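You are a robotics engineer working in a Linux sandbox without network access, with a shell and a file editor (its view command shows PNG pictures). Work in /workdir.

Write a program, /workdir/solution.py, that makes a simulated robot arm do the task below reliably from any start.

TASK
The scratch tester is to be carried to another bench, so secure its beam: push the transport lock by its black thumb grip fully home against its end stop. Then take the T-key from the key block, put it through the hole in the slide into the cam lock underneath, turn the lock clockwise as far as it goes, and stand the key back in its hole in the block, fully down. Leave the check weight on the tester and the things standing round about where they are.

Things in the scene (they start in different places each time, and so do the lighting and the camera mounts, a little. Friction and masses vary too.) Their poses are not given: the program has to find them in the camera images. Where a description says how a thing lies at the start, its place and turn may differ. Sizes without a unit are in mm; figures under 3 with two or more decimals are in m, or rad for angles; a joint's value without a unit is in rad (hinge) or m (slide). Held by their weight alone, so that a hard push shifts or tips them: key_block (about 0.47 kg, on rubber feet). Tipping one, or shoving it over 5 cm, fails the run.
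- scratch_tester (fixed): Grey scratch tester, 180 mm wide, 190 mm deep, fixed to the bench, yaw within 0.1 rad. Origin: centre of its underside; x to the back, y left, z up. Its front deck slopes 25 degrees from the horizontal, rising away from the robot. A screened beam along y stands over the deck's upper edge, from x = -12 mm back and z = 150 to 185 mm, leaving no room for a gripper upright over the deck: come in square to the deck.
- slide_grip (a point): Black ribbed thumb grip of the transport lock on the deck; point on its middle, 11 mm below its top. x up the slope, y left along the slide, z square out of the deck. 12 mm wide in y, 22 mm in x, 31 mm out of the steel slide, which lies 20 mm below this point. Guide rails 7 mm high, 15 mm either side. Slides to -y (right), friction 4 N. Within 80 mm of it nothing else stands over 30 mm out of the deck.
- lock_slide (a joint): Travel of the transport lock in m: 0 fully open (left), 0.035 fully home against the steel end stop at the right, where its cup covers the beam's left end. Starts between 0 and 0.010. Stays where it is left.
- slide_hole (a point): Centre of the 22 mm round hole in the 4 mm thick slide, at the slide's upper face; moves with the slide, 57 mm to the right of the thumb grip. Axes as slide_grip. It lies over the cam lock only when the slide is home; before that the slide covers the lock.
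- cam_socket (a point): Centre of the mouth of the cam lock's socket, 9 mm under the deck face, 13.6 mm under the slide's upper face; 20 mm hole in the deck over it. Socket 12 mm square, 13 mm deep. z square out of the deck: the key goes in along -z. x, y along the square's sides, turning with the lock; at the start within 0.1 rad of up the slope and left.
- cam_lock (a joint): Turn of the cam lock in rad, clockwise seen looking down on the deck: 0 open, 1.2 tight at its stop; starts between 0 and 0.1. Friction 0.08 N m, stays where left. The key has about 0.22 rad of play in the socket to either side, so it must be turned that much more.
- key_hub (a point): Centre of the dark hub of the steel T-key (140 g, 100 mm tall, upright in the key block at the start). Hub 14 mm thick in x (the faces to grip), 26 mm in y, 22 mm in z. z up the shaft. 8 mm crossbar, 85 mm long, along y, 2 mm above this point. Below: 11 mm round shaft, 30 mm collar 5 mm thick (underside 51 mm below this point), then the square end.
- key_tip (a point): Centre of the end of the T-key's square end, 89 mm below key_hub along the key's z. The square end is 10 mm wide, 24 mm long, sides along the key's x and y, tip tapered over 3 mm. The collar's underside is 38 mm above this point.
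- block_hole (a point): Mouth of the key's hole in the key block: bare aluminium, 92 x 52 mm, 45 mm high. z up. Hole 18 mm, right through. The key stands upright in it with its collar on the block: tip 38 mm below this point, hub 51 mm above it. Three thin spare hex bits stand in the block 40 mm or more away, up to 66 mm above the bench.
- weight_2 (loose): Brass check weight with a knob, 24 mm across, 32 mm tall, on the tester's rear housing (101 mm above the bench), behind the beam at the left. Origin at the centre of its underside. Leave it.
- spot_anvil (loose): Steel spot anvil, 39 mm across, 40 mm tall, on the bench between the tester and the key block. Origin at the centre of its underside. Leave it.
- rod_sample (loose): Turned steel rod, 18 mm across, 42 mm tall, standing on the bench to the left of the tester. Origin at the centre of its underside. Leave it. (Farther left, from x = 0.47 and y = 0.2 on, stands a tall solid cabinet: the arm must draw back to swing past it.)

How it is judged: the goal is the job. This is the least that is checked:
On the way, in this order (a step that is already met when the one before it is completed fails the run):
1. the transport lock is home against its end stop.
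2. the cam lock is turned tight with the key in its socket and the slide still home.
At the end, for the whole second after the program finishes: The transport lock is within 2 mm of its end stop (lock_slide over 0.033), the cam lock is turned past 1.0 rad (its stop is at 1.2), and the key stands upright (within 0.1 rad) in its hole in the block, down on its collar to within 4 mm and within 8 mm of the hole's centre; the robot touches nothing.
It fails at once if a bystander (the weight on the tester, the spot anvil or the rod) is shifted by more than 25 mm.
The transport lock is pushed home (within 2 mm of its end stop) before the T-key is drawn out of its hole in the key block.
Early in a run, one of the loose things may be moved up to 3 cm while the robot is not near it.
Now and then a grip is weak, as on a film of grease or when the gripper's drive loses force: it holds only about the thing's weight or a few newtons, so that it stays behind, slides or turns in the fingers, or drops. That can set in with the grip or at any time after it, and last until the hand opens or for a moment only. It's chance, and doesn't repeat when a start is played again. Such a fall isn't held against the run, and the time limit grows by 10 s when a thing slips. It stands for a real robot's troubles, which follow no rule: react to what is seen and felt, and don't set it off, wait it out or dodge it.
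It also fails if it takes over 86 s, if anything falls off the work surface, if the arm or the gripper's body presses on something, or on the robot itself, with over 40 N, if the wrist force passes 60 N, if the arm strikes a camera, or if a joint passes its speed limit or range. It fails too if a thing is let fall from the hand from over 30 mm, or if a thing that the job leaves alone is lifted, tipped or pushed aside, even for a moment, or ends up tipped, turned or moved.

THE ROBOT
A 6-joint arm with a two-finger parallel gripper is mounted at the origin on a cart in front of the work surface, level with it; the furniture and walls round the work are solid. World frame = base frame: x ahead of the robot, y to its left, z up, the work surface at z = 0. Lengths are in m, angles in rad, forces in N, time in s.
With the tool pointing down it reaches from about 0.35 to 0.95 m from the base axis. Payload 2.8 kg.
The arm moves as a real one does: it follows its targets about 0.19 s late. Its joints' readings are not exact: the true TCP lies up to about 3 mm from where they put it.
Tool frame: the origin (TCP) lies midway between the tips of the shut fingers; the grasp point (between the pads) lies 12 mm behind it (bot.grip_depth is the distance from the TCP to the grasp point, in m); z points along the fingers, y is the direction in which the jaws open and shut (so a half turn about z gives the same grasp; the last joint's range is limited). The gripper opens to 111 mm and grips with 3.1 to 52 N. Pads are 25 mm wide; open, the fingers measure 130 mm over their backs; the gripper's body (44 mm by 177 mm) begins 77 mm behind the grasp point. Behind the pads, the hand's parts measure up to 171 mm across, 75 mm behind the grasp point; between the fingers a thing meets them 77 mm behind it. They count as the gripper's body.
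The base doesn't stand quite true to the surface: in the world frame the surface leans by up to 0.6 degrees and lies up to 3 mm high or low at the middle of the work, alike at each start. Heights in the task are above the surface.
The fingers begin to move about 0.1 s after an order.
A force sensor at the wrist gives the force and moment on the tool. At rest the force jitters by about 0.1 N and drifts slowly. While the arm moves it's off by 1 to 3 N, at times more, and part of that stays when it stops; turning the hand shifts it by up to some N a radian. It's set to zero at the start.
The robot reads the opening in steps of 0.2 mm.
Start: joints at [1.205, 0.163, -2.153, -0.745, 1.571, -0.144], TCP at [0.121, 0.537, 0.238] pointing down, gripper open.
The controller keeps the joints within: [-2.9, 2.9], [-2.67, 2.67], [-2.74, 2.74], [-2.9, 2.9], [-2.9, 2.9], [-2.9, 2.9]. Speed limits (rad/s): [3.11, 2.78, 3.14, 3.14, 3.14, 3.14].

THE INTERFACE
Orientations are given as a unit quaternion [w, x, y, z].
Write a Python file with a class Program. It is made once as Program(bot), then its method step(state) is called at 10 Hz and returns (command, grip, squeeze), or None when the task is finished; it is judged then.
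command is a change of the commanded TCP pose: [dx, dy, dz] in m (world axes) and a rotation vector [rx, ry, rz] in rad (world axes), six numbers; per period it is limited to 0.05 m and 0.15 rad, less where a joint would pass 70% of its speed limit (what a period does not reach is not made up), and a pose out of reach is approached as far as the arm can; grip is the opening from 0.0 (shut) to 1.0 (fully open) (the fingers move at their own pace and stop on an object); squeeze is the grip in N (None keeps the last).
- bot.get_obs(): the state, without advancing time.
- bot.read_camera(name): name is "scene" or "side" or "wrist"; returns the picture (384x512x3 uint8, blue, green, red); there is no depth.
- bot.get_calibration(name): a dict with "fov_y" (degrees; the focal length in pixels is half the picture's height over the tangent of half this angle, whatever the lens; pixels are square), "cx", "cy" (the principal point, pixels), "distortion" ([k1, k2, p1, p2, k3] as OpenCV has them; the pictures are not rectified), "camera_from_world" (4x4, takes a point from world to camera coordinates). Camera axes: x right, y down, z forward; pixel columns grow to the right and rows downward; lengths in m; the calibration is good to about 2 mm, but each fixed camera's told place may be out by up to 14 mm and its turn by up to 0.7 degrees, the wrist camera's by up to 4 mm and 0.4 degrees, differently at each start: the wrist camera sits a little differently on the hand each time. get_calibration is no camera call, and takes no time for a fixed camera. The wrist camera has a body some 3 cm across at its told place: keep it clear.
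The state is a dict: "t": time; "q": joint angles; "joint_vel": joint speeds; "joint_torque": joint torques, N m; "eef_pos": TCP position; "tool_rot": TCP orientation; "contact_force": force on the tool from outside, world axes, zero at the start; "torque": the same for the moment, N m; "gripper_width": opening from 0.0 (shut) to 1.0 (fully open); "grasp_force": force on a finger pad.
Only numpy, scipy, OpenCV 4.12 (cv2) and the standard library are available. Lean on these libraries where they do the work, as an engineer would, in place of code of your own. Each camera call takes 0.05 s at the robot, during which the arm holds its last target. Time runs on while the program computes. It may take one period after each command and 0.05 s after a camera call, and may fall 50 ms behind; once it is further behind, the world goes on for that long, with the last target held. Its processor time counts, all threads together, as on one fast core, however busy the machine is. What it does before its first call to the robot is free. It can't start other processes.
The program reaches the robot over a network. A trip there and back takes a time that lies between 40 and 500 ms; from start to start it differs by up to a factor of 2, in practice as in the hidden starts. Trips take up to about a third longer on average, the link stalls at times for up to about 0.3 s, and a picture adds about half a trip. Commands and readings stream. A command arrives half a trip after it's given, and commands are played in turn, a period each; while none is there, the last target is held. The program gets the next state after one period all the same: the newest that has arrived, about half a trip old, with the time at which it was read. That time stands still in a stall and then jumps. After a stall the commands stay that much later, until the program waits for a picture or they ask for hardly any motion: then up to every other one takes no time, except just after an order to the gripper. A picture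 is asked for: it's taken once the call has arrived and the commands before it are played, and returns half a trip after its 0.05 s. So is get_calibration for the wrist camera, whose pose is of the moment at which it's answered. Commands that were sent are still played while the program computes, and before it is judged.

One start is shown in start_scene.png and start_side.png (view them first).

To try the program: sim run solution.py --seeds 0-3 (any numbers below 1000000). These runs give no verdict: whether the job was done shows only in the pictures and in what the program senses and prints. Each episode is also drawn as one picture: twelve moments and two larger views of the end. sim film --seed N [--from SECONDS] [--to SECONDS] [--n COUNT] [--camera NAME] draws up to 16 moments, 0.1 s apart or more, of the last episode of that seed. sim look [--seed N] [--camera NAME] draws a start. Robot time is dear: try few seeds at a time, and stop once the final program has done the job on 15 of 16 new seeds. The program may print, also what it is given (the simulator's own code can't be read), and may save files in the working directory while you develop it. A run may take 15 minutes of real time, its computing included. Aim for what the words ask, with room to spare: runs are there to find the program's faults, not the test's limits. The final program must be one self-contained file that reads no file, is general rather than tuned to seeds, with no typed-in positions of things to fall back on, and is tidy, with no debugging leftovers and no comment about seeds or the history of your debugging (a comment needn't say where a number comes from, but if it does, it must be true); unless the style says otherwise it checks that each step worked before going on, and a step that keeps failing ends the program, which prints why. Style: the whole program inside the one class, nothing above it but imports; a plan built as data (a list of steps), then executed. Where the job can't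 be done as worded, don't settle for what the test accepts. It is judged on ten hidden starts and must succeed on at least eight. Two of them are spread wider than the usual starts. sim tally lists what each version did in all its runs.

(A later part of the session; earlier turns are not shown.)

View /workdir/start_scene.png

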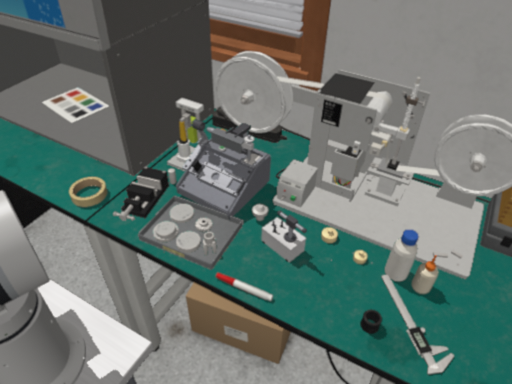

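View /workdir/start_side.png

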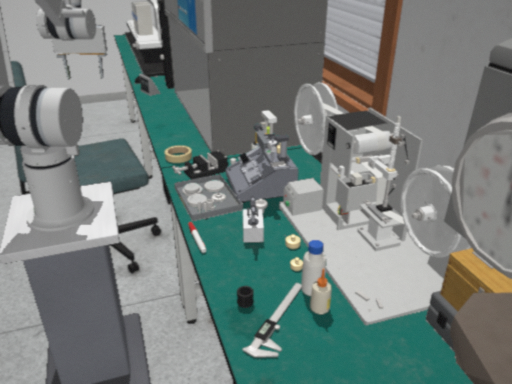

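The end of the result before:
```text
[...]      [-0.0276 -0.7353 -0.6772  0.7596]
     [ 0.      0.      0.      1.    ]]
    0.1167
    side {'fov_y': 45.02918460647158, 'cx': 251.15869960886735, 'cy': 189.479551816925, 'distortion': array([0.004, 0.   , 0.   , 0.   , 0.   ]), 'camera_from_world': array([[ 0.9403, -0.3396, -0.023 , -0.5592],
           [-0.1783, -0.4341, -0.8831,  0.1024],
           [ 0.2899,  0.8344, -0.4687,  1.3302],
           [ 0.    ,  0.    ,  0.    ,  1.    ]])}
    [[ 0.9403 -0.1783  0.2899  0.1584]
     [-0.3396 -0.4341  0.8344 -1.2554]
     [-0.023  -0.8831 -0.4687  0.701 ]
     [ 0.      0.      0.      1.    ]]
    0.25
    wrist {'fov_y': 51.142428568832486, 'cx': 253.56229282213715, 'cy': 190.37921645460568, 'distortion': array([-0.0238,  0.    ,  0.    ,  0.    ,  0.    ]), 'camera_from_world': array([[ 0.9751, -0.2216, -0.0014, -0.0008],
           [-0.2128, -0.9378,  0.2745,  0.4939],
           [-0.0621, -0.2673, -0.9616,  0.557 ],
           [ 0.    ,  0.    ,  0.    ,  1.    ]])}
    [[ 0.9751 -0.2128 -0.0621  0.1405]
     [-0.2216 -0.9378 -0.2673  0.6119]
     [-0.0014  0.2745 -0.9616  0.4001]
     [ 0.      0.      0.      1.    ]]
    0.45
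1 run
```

```bash
cd /workdir; cat > t0.py <<'E'
import pickle,numpy as np,cv2
D=pickle.load(open('d/ex0.pkl','rb'))
def bp(n,uv,z):
    c=D[n][1];f=192/np.tan(np.radians(c['fov_y'])/2);K=np.array([[f,0,c['cx']],[0,f,c['cy']],[0,0,1]])
    x=cv2.undistortPoints(np.array([[uv]],float),K,c['distortion'])[0,0];T=np.linalg.inv(c['camera_from_world']);d=T[:3,:3]@[*x,1];return T[:3,3]+d*(z-T[2,3])/d[2]
for n,uv,z in [('deck',(228,172),.06),('block',(318,247),.045),('anvil',(281,208),.04),('tray',(195,230),0),('bottle',(412,230),.12),('box',(300,168),.07),('cab',(135,170),0),('mach',(348,80),.3),('reel',(250,85),.25)]: print(n,bp('scene',uv,z))
a=cv2.resize(D['scene'][0][90:290,140:380],None,fx=4,fy=4,interpolation=cv2.INTER_CUBIC);b=cv2.resize(D['side'][0][90:290,170:350],None,fx=4,fy=4,interpolation=cv2.INTER_CUBIC)
cv2.imwrite('d/a.png',np.hstack([a,b]))
E
python3 t0.py
```

View /workdir/d/a.png

```text
deck [ 0.59761335 -0.04699504  0.06      ]
block [ 0.48344953 -0.35793496  0.045     ]
anvil [ 0.56007716 -0.2256702   0.04      ]
tray [ 0.42501926 -0.05298225  0.        ]
bottle [ 0.55744753 -0.53320768  0.12      ]
box [ 0.69097367 -0.21511702  0.07      ]
cab [0.53591735 0.24761609 0.        ]
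mach [ 0.78181183 -0.28675567  0.3       ]
reel [ 0.73615172 -0.04285139  0.25      ]
```

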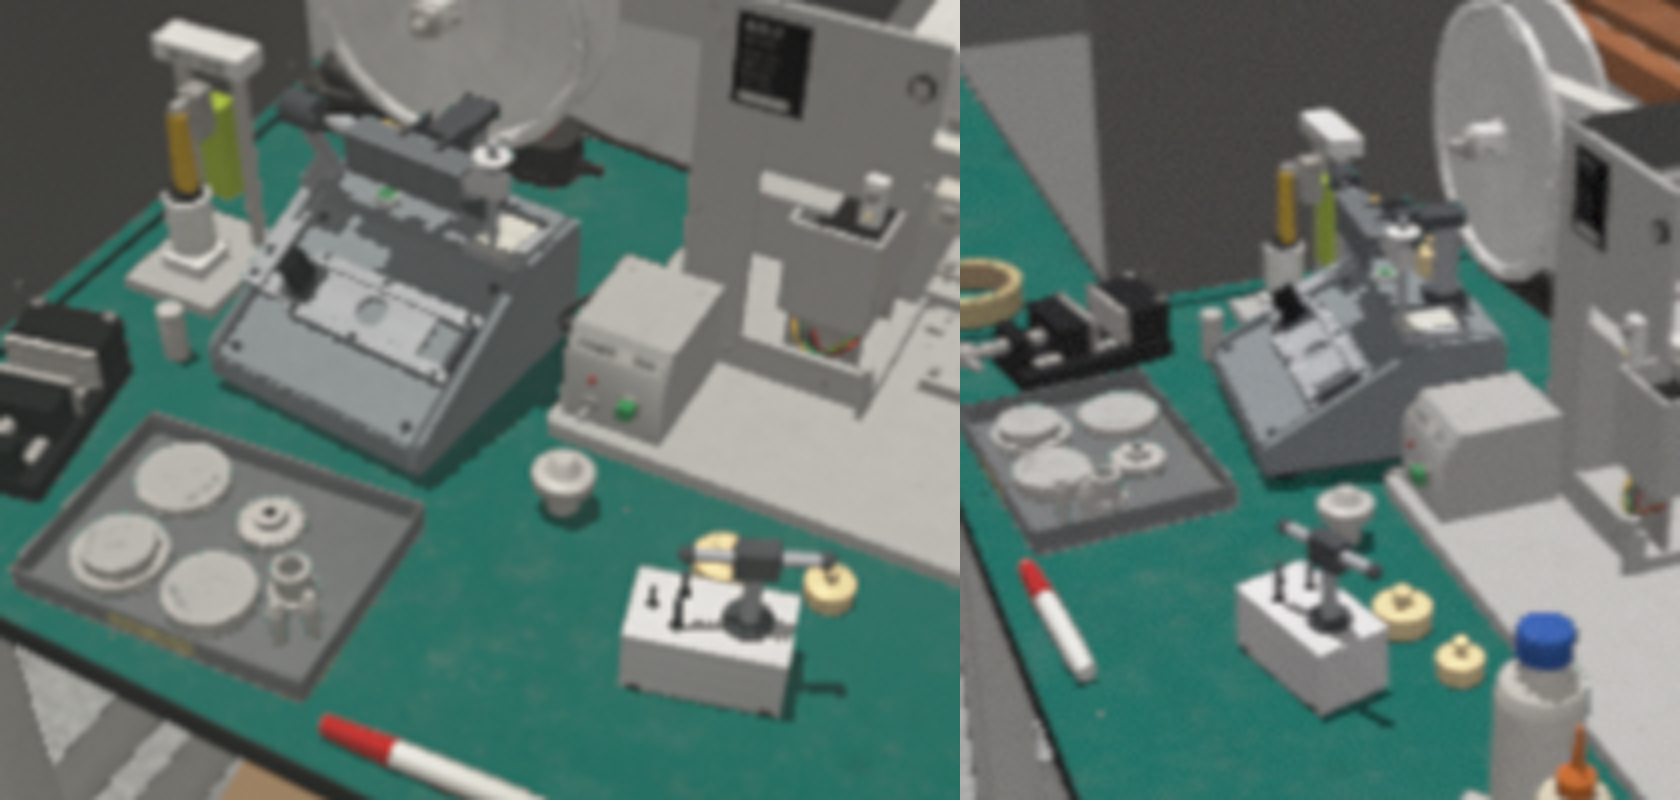

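```bash
cd /workdir; cat > ex1.py <<'E'
import numpy as np, cv2, pickle, time
from scipy.spatial.transform import Rotation as Rot
np.set_printoptions(precision=4,suppress=True,linewidth=150)
def down(yaw): return Rot.from_euler('z',yaw)*Rot.from_euler('x',np.pi)
def deck(yaw,tilt=25): return Rot.from_euler('y',-np.radians(tilt))*down(yaw)
class Program:
    def __init__(s,bot):
        s.bot=bot; s.st=bot.get_obs(); s.p=s.st['eef_pos'].copy(); s.R=Rot.from_quat(s.st['tool_rot'],scalar_first=True)
        s.grip=1.; s.pics=[]; s.log=[]; s.g=s.run()
    def step(s,st):
        s.st=st; s.log.append((st,s.p.copy(),s.R.as_quat()))
        return next(s.g,None)
    def to(s,p,R):
        c=np.r_[p-s.p,(R*s.R.inv()).as_rotvec()]; s.p=np.array(p); s.R=R
        return c,s.grip,20
    def move(s,p,R,v=.3,w=1.,polar=False):
        p0,R0=s.p,s.R; p=np.array(p,float); rv=(R*R0.inv()).as_rotvec()
        n=int(np.ceil(max(np.linalg.norm(p-p0)/v,np.linalg.norm(rv)/w)*15))+2
        f=lambda p:np.array([np.hypot(*p[:2]),np.arctan2(p[1],p[0]),p[2]])
        for i in range(1,n+1):
            u=i/n;u=u*u*(3-2*u); q=p0+(p-p0)*u
            if polar: a=f(p0)+(f(p)-f(p0))*u; q=np.array([a[0]*np.cos(a[1]),a[0]*np.sin(a[1]),a[2]])
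            yield s.to(q,Rot.from_rotvec(rv*u)*R0)
    def snap(s,names=('wrist',)):
        for i in range(5): yield s.to(s.p,s.R)
        for n in names:
            im=s.bot.read_camera(n); c=s.bot.get_calibration(n); st=s.bot.get_obs()
            s.pics.append((n,im,c,st)); print(len(s.pics)-1,n,round(st['t'],2),st['eef_pos']-s.p,st['q'],st['contact_force'])
    def run(s):
        yield from s.snap(('scene','side','wrist'))
        yield from s.move([.22,.34,.3],down(1.),polar=True)
        yield from s.move([.40,-.04,.3],down(0),polar=True)
        yield from s.snap()
        yield from s.move([.50,-.04,.25],deck(0))
        yield from s.snap()
        yield from s.move([.54,-.04,.17],deck(0))
        yield from s.snap()
        s.grip=0
        yield from s.move([.555,-.04,.135],deck(0))
        for i in range(10): yield s.to(s.p,s.R)
        yield from s.snap(('wrist','scene','side'))
        s.grip=1
        yield from s.move([.52,-.04,.20],deck(0))
        yield from s.move([.50,-.04,.22],deck(-1.57))
        yield from s.snap()
        yield from s.move([.48,-.33,.26],down(-1.57))
        yield from s.snap()
        yield from s.move([.48,-.36,.16],down(-1.57))
        yield from s.snap()
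        yield from s.move([.46,-.36,.16],down(0))
        yield from s.snap()
        pickle.dump((s.pics,s.log),open('d/ex1_%d.pkl'%int(s.pics[0][2]['cx']*1000),'wb'))
E
sim run ex1.py --seeds 0; ls d pics
```

```text
seed 0: ran (23.39 s)
  peaks (forces smoothed over 0.04 s; joint_speed as a share of its limit): {'wrist_N': 1.08, 'joint_speed': 0.62}
  printed:
    0 scene 0.62 [-0.  0.  0.] [ 1.2046  0.163  -2.1538 -0.7445  1.5708 -0.1444] [-0.1112  0.0313 -0.0516]
    1 side 0.76 [-0. -0. -0.] [ 1.2046  0.1631 -2.1539 -0.7445  1.5709 -0.1444] [-0.0168  0.121   0.1163]
    2 wrist 0.96 [-0.  0.  0.] [ 1.2046  0.1631 -2.1538 -0.7446  1.5708 -0.1443] [-0.1272  0.0732  0.29  ]
    3 wrist 5.46 [0.0001 0.0005 0.0006] [-0.2965 -0.339  -2.3765 -0.4681  1.5709 -0.2969] [ 0.0359 -0.6195 -0.0572]
    4 wrist 7.06 [ 0.     -0.0003  0.0014] [-0.2968  0.2086 -2.6152 -1.6751  1.6942 -0.2695] [ 0.0016 -0.4072  0.0785]
    5 wrist 8.47 [0.0001 0.0004 0.0014] [-0.2689  0.5974 -2.5374 -1.9892  1.6838 -0.2443] [-0.2237 -0.5147  0.3478]
    6 wrist 10.61 [0.0002 0.0004 0.0009] [-0.2598  0.7397 -2.4833 -2.0777  1.6797 -0.2363] [ 0.2773 -0.7779  0.2102]
    7 scene 10.74 [0.0001 0.0004 0.0003] [-0.2599  0.7408 -2.4833 -2.0776  1.6797 -0.2363] [ 0.4058 -0.7112  0.4302]
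    8 side 10.88 [0.0001 0.0004 0.0003] [-0.2598  0.7409 -2.4833 -2.0777  1.6798 -0.2362] [ 0.2129 -0.3664  0.6148]
    9 wrist 14.78 [0.0001 0.0004 0.0005] [-0.2945  0.3524 -2.6389 -1.8402  1.6925  1.3018] [-0.2401 -0.9663 -0.1379]
    10 wrist 17.26 [0.0001 0.0006 0.0006] [-0.7373  0.1921 -2.0338 -0.6559  1.5698  0.8327] [-0.0779 -0.8122  0.1037]
    11 wrist 18.77 [0.0005 0.0003 0.0015] [-0.7745  0.4212 -2.0954 -0.9481  1.5696  0.7953] [-0.3103 -1.0297  0.0664]
    12 wrist 22.07 [-0.0001  0.0003  0.0004] [-0.7999  0.3969 -2.1436 -0.9705  1.5713 -0.7996] [ 0.6211 -0.2003  0.1481]
seed 0 drawn, picture: /workdir/pics/film_2_0.png
1 run
d:
a.png
ex0.pkl
ex1_255735.pkl

pics:
film_2_0.png
look_1.png
look_2.png
look_3.png
```

```bash
cd /workdir; cat > t1.py <<'E'
import pickle,numpy as np,cv2
P,L=pickle.load(open('d/ex1_255735.pkl','rb'))
u=lambda i:cv2.resize(P[i][1],None,fx=2,fy=2,interpolation=cv2.INTER_CUBIC)
cv2.imwrite('d/a.png',np.vstack([np.hstack([u(3),u(4)]),np.hstack([u(5),u(6)])]))
cv2.imwrite('d/b.png',np.vstack([np.hstack([u(9),u(10)]),np.hstack([u(11),u(12)])]))
cv2.imwrite('d/c.png',np.hstack([u(7),u(8)]))
E
python3 t1.py
```

View /workdir/d/a.png

View /workdir/d/b.png

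View /workdir/d/c.png

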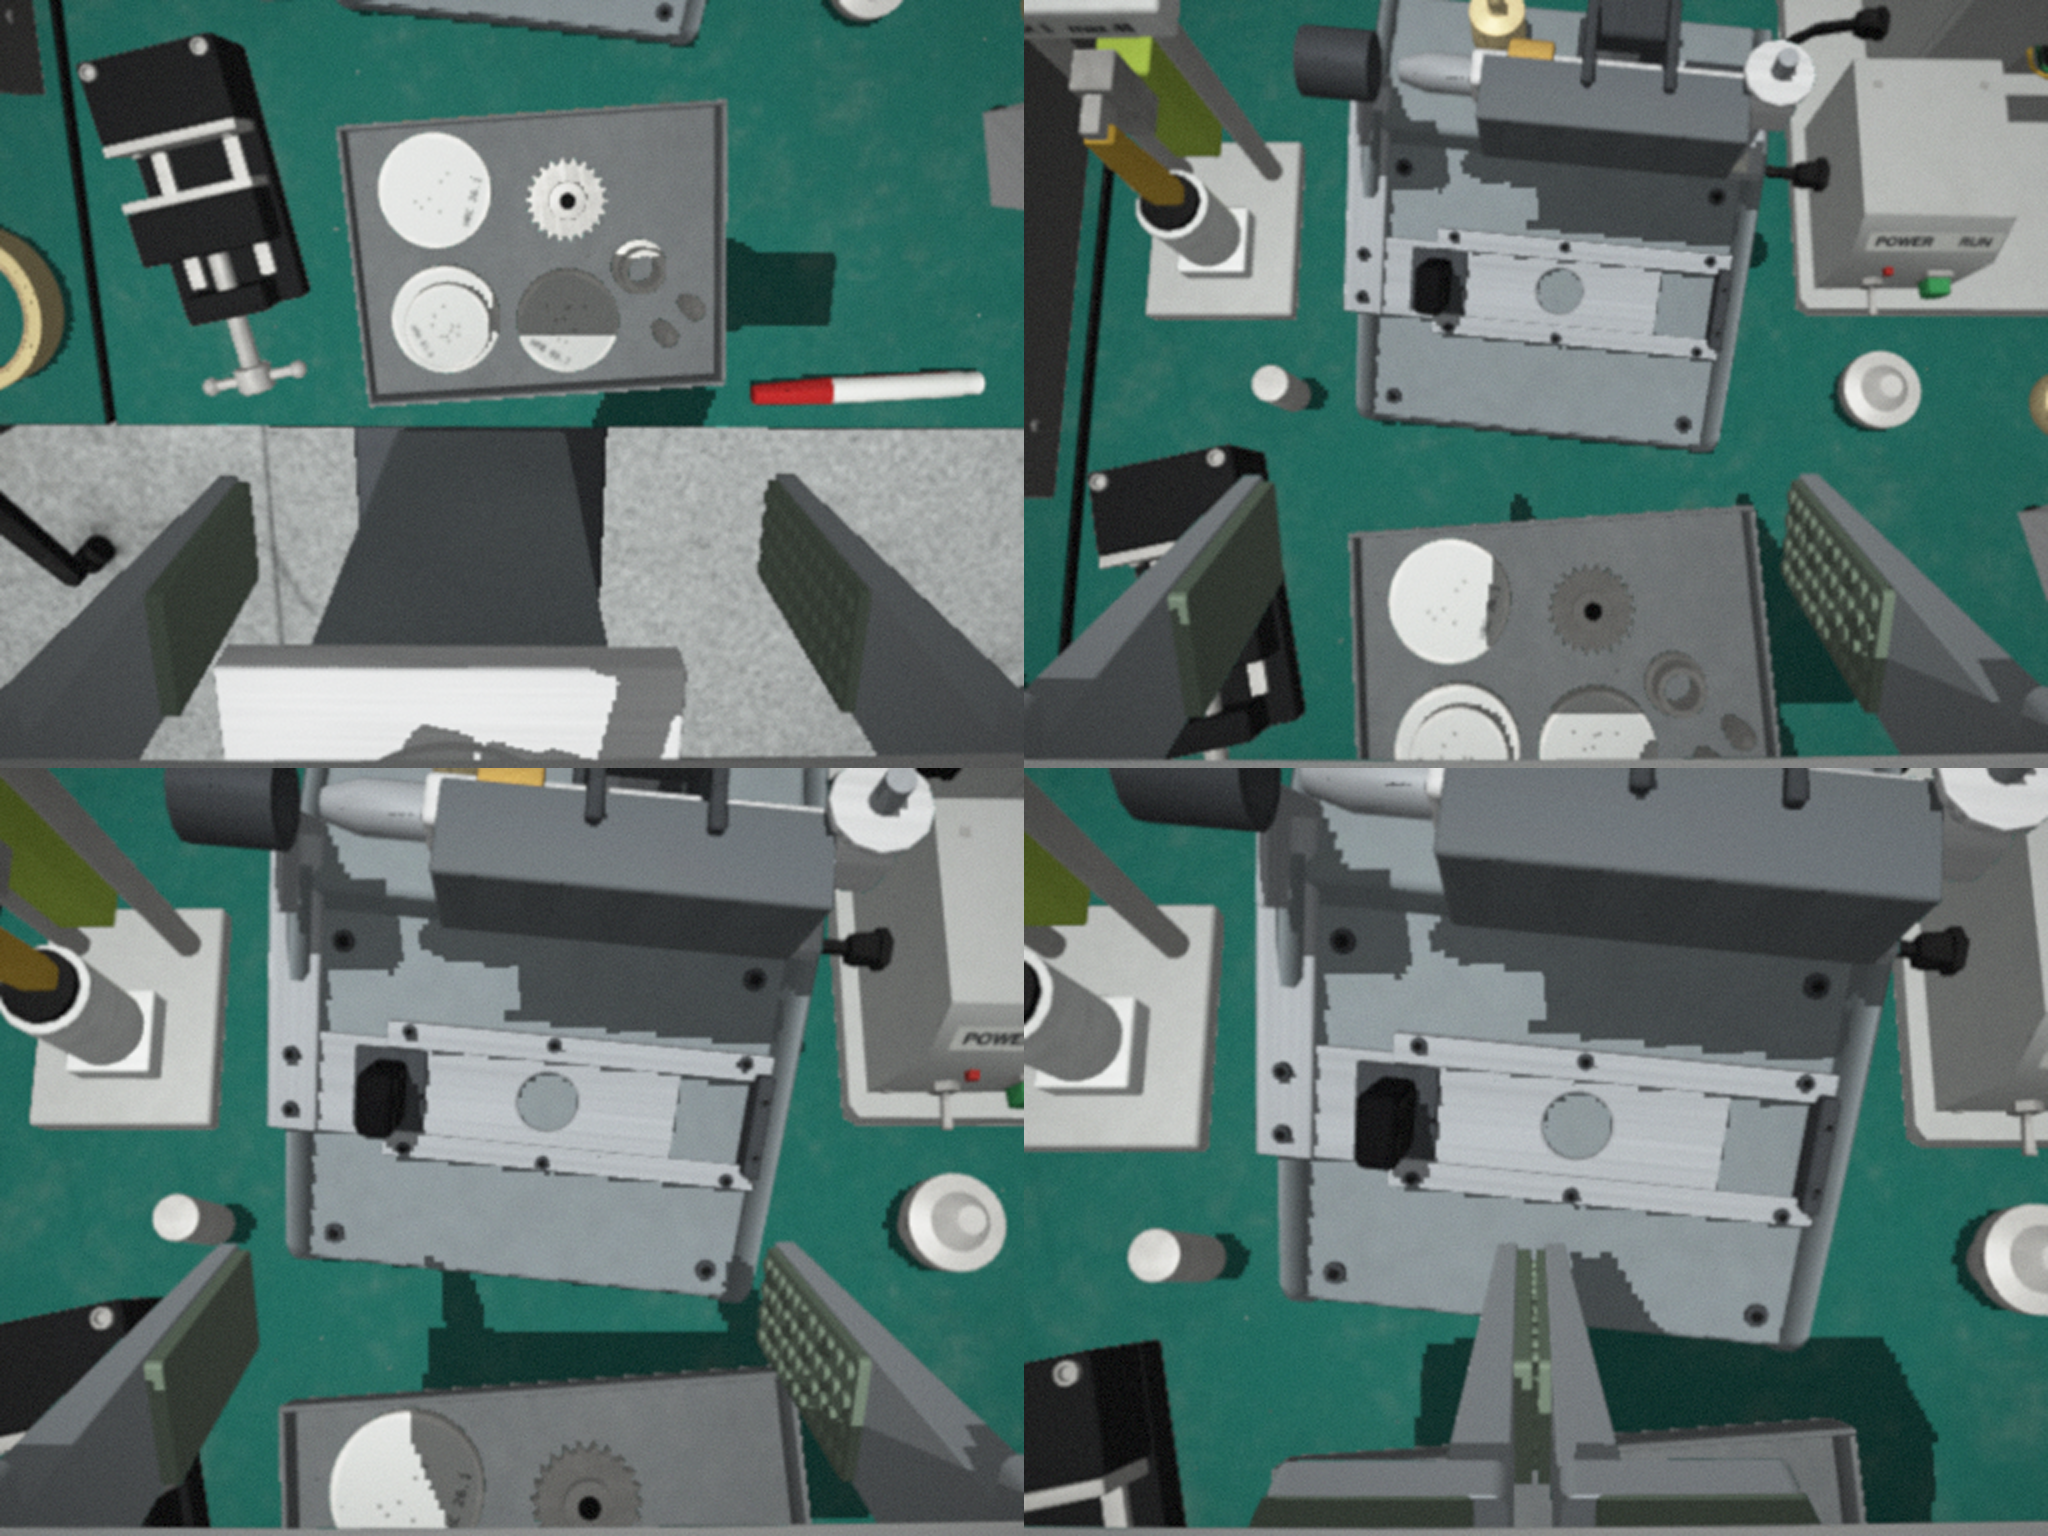

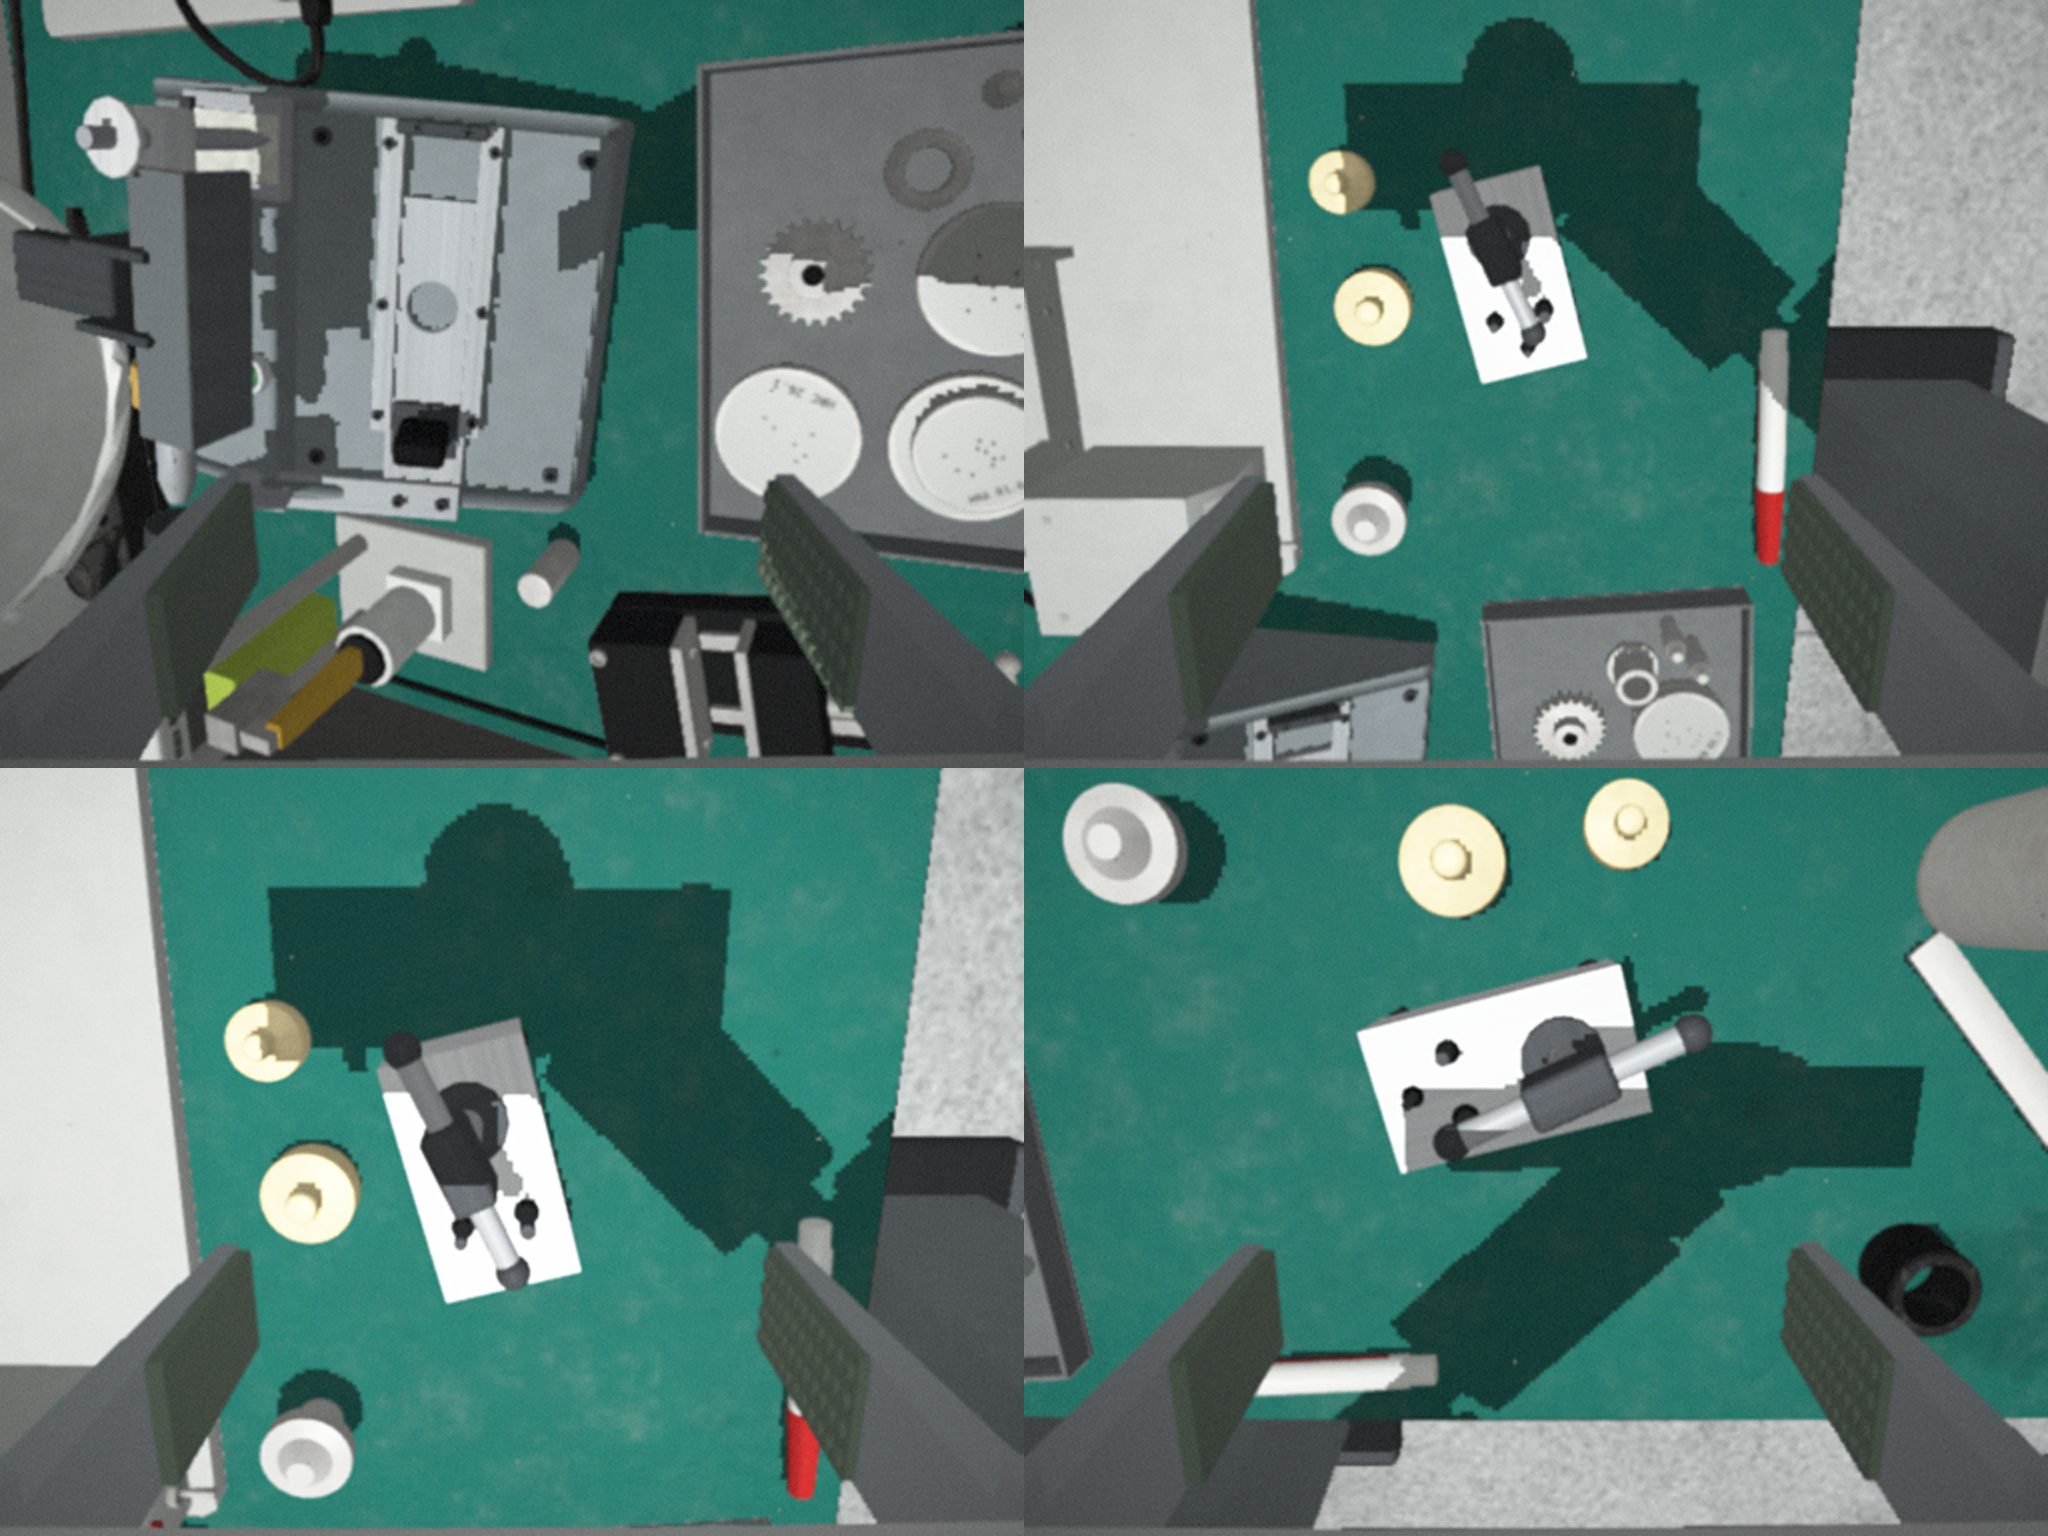

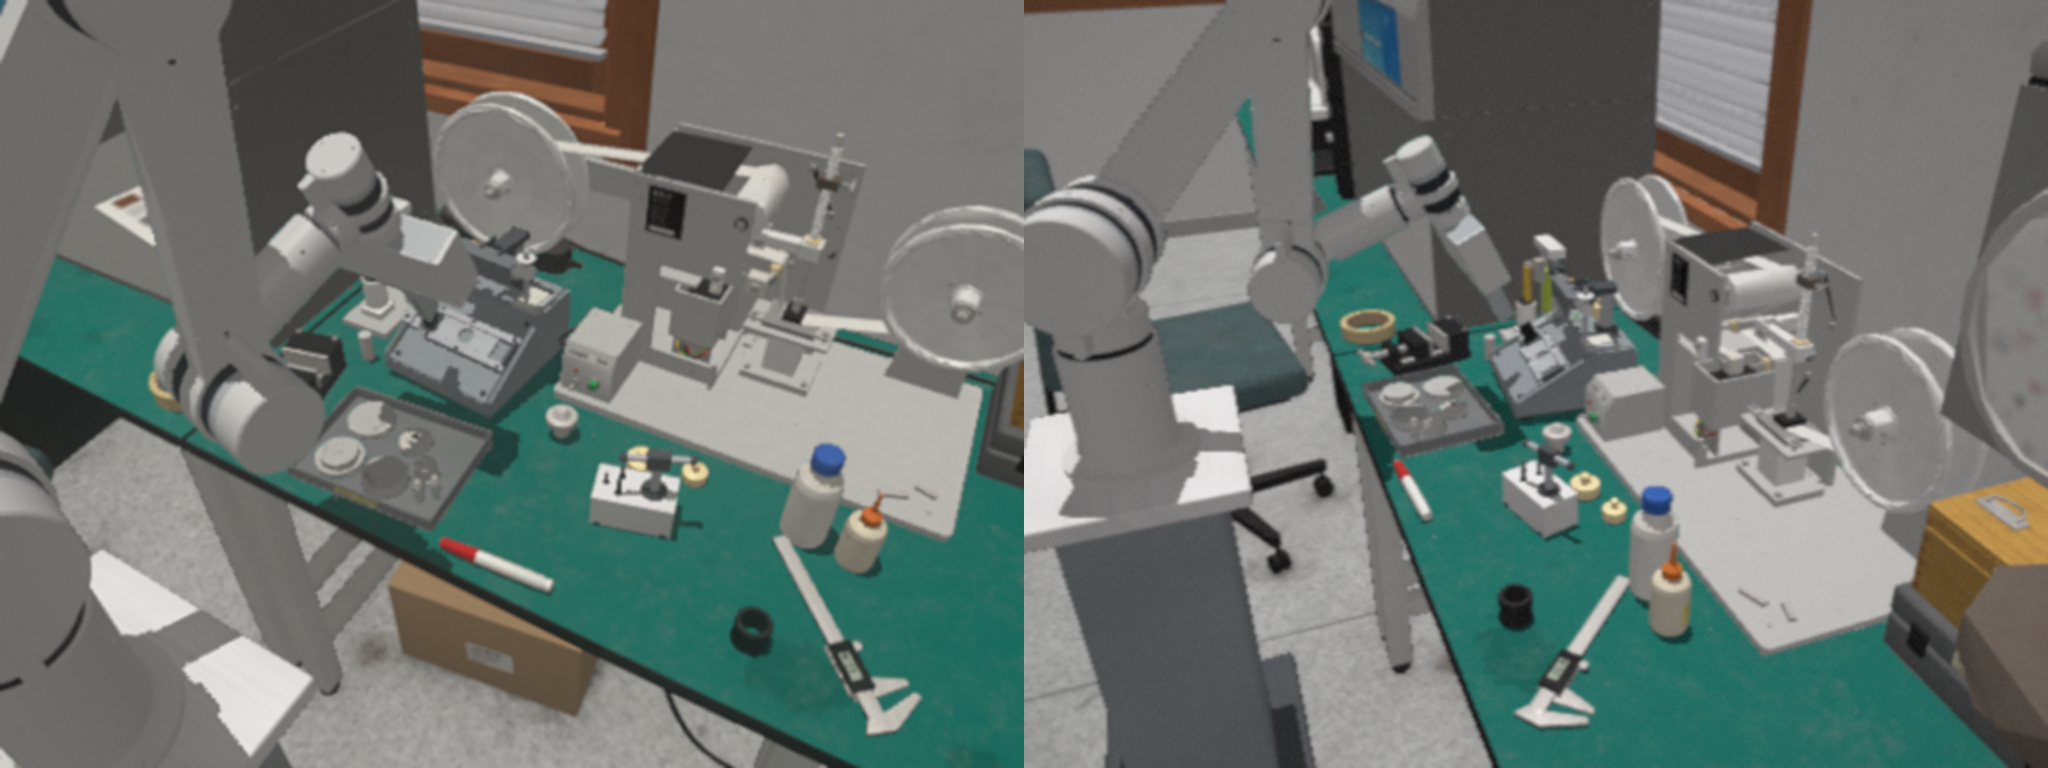

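```bash
cd /workdir; cat > kin.py <<'E'
import pickle,numpy as np
from scipy.spatial.transform import Rotation as Rot
from scipy.optimize import least_squares
np.set_printoptions(precision=4,suppress=True,linewidth=150)
P,L=pickle.load(open('d/ex1_255735.pkl','rb'))
Q=np.array([l[0]['q'] for l in L]);X=np.array([l[0]['eef_pos'] for l in L]);R=Rot.from_quat([l[0]['tool_rot'] for l in L],scalar_first=True)
def fk(q,a):
    h,l1,l2,l3,d,l4=a[:6]
    R1=Rot.from_euler('z',q[:,0]);R2=R1*Rot.from_euler('y',q[:,1]);R3=R2*Rot.from_euler('y',-q[:,2]);R4=R3*Rot.from_euler('y',q[:,3])
    p2=np.array([0,0,h])+R2.apply([0,0,l1]);p3=p2+R3.apply([0,0,l2]);p4=p3+R4.apply([0,0,l3])+R1.apply([0,d,0])
    return p2,p3,p4,R4
r=least_squares(lambda a:(fk(Q,a)[2]+R.apply([0,0,a[5]])-X).ravel(),[.2,.5,.4,.1,.08,.3]);print(r.x,np.abs(r.fun).max())
for i in (3,4,5,6,9,11):
    p=fk(P[i][3]['q'][None],r.x);print(i,p[:3])
print((fk(Q,r.x)[3].inv()*R).as_matrix()[[0,60]],Q[[0,60]])
for n,im,c,st in P:
    if n=='wrist':
        T=np.eye(4);T[:3,:3]=Rot.from_quat(st['tool_rot'],scalar_first=True).as_matrix();T[:3,3]=st['eef_pos']
        H=np.linalg.inv(c['camera_from_world']@T);print(H[:3,3],Rot.from_matrix(H[:3,:3]).as_rotvec())
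for l in L[60:100]: print(round(l[0]['t'],3),l[0]['eef_pos'],l[1],l[0]['contact_force'],round(l[0]['gripper_width'],3),l[0]['grasp_force'])
E
python3 kin.py
cat > t2.py <<'E'
import pickle,numpy as np,cv2
P,L=pickle.load(open('d/ex1_255735.pkl','rb'))
cv2.imwrite('d/a.png',cv2.resize(P[6][1][50:384,90:450],None,fx=5,fy=5,interpolation=cv2.INTER_CUBIC))
E
python3 t2.py
```

View /workdir/d/a.png

```text
[0.2974 0.4162 0.3506 0.2192 0.0791 0.2319] 1.0185485788127835e-10
3 (array([[-0.1324,  0.0404,  0.6899]]), array([[ 0.1671, -0.051 ,  0.5321]]), array([[ 0.3998, -0.0394,  0.5324]]))
4 (array([[ 0.0824, -0.0252,  0.7045]]), array([[ 0.1872, -0.0572,  0.3715]]), array([[ 0.4015, -0.04  ,  0.4613]]))
5 (array([[ 0.2257, -0.0622,  0.6415]]), array([[ 0.228 , -0.0628,  0.2909]]), array([[ 0.4415, -0.0396,  0.3813]]))
6 (array([[ 0.2711, -0.0721,  0.6048]]), array([[ 0.2435, -0.0647,  0.2554]]), array([[ 0.4568, -0.0396,  0.3458]]))
9 (array([[ 0.1374, -0.0417,  0.688 ]]), array([[ 0.1877, -0.0569,  0.3414]]), array([[ 0.4022, -0.0393,  0.4307]]))
11 (array([[ 0.1216, -0.119 ,  0.6772]]), array([[ 0.2682, -0.2624,  0.3929]]), array([[ 0.4802, -0.3592,  0.3934]]))
[[[-0.      0.      1.    ]
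  [ 0.144  -0.9896  0.    ]
  [ 0.9896  0.144   0.    ]]

 [[-0.0325  0.1162  0.9927]
  [ 0.2675 -0.956   0.1206]
  [ 0.963   0.2695 -0.    ]]] [[ 1.2046  0.1631 -2.1538 -0.7445  1.5708 -0.1445]
 [-0.2969  0.2001 -2.6142 -1.6492  1.6917 -0.2728]]
[ 0.078   0.0025 -0.1623] [-0.216  -0.2182  1.5614]
[ 0.078   0.0025 -0.1624] [-0.216  -0.2181  1.5615]
[ 0.078   0.0025 -0.1625] [-0.2159 -0.2179  1.5615]
[ 0.078   0.0025 -0.1624] [-0.2159 -0.2181  1.5614]
[ 0.078   0.0025 -0.1624] [-0.2159 -0.218   1.5614]
[ 0.078   0.0024 -0.1624] [-0.2159 -0.2181  1.5614]
[ 0.078   0.0025 -0.1624] [-0.2159 -0.2181  1.5614]
[ 0.078   0.0025 -0.1624] [-0.2159 -0.2181  1.5614]
[ 0.078   0.0025 -0.1624] [-0.2159 -0.218   1.5615]
6.65 [ 0.4977 -0.0403  0.2483] [ 0.5  -0.04  0.25] [ 0.7213 -0.54   -0.4797] 1.0 0.0
6.758 [ 0.4993 -0.0404  0.2517] [ 0.5  -0.04  0.25] [-0.0743 -0.516   0.5004] 1.0 0.0
6.85 [ 0.4999 -0.0404  0.253 ] [ 0.5  -0.04  0.25] [ 0.4425 -0.3878  0.3645] 1.0 0.0
7.158 [ 0.5    -0.0404  0.2509] [ 0.5022 -0.04    0.2456] [0.1682 0.0855 0.4843] 1.0 0.0
7.258 [ 0.5005 -0.0405  0.2508] [ 0.5079 -0.04    0.2341] [-0.0927  0.0016  0.1222] 1.0 0.0
7.358 [ 0.5021 -0.041   0.2481] [ 0.5157 -0.04    0.2185] [ 0.4232 -0.4404  1.3209] 1.0 0.0
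7.458 [ 0.5047 -0.0409  0.2381] [ 0.5243 -0.04    0.2015] [-0.6602  1.1461  0.545 ] 1.0 0.0
7.55 [ 0.51   -0.0405  0.2249] [ 0.5321 -0.04    0.1859] [1.1598 0.122  0.1489] 1.0 0.0
7.65 [ 0.5176 -0.0404  0.2081] [ 0.5378 -0.04    0.1744] [-1.0885 -1.0914 -0.1521] 1.0 0.0
7.75 [ 0.5247 -0.0403  0.1909] [ 0.54 -0.04  0.17] [-0.9317 -0.0177  0.6105] 1.0 0.0
7.858 [ 0.5304 -0.0401  0.1758] [ 0.54 -0.04  0.17] [ 1.3645 -0.1821  0.9258] 1.0 0.0
7.958 [ 0.5334 -0.04    0.168 ] [ 0.54 -0.04  0.17] [-0.0361 -0.1888 -0.6649] 1.0 0.0
8.058 [ 0.5363 -0.0401  0.168 ] [ 0.54 -0.04  0.17] [ 0.4507  0.0511 -0.5571] 1.0 0.0
8.158 [ 0.5384 -0.04    0.1701] [ 0.54 -0.04  0.17] [-0.173  -0.4461  0.2141] 1.0 0.0
8.258 [ 0.5393 -0.0398  0.1709] [ 0.54 -0.04  0.17] [ 0.5689 -0.6023  0.2487] 1.0 0.0
8.558 [ 0.5402 -0.0396  0.1716] [ 0.5423 -0.04    0.1645] [ 0.2245 -0.3984  0.3589] 1.0 0.0
8.667 [ 0.5409 -0.0397  0.1715] [ 0.5475 -0.04    0.1525] [-0.1157 -0.967   0.0512] 0.982 0.0
8.767 [ 0.5435 -0.0398  0.1683] [ 0.5527 -0.04    0.1405] [ 1.3486 -0.3555  0.4769] 0.888 0.0
8.867 [ 0.5473 -0.0399  0.1586] [ 0.555 -0.04   0.135] [-0.6621 -0.3462 -0.6894] 0.781 0.0
8.967 [ 0.5508 -0.0397  0.1459] [ 0.555 -0.04   0.135] [-0.4927 -2.0393  1.2807] 0.669 0.0
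9.067 [ 0.5527 -0.0394  0.1366] [ 0.555 -0.04   0.135] [-0.4062 -1.0307 -0.2729] 0.558 0.0
9.167 [ 0.5538 -0.0394  0.1345] [ 0.555 -0.04   0.135] [ 0.4157 -0.4345 -0.2246] 0.448 0.0
9.267 [ 0.5548 -0.0395  0.1356] [ 0.555 -0.04   0.135] [ 0.6188 -0.4095  0.4981] 0.337 0.0
9.367 [ 0.5551 -0.0396  0.1359] [ 0.555 -0.04   0.135] [ 0.4784 -0.3779  0.1973] 0.227 0.0
9.45 [ 0.5552 -0.0396  0.136 ] [ 0.555 -0.04   0.135] [ 0.2488 -0.3204  0.2143] 0.133 0.0
9.567 [ 0.5552 -0.0397  0.136 ] [ 0.555 -0.04   0.135] [ 0.3119 -0.3826  0.34  ] 0.022 0.0
9.667 [ 0.5552 -0.0396  0.136 ] [ 0.555 -0.04   0.135] [-0.0457 -0.538   0.1679] 0.004 0.0
9.767 [ 0.5552 -0.0397  0.136 ] [ 0.555 -0.04   0.135] [-0.034  -0.3623  0.3276] 0.004 0.0
9.867 [ 0.5553 -0.0397  0.1361] [ 0.555 -0.04   0.135] [ 0.1554 -0.4843 -0.0093] 0.004 0.0
9.967 [ 0.5553 -0.0396  0.1361] [ 0.555 -0.04   0.135] [ 0.0468 -0.5352 -0.0449] 0.004 0.0
10.058 [ 0.5553 -0.0397  0.1361] [ 0.555 -0.04   0.135] [ 0.5528 -0.2214  0.2945] 0.004 0.0
10.167 [ 0.5553 -0.0397  0.1361] [ 0.555 -0.04   0.135] [-0.0205 -0.4171  0.3209] 0.004 0.0
10.258 [ 0.5553 -0.0396  0.136 ] [ 0.555 -0.04   0.135] [ 0.0658 -0.3601  0.2618] 0.004 0.0
10.367 [ 0.5553 -0.0397  0.1361] [ 0.555 -0.04   0.135] [ 0.012  -0.4184  0.331 ] 0.004 0.0
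10.983 [ 0.555  -0.0396  0.1352] [ 0.5524 -0.04    0.1398] [ 0.4326 -0.3721  0.3952] 0.004 0.0
11.083 [ 0.555  -0.0396  0.1352] [ 0.5459 -0.04    0.1519] [ 0.3147 -0.5615  0.2236] 0.022 0.0
11.183 [ 0.5547 -0.0395  0.1385] [ 0.5375 -0.04    0.1675] [ 0.1232 -0.1183 -1.0269] 0.116 0.0
11.283 [ 0.5492 -0.038   0.1469] [ 0.5291 -0.04    0.1831] [-0.5053 -0.5072 -0.3877] 0.225 0.0
11.383 [ 0.5428 -0.0367  0.1618] [ 0.5226 -0.04    0.1952] [ 0.0653 -0.9922 -0.3059] 0.335 0.0
11.483 [ 0.5359 -0.0367  0.1782] [ 0.52 -0.04  0.2 ] [ 0.2088 -0.1826 -1.5967] 0.446 0.0
```

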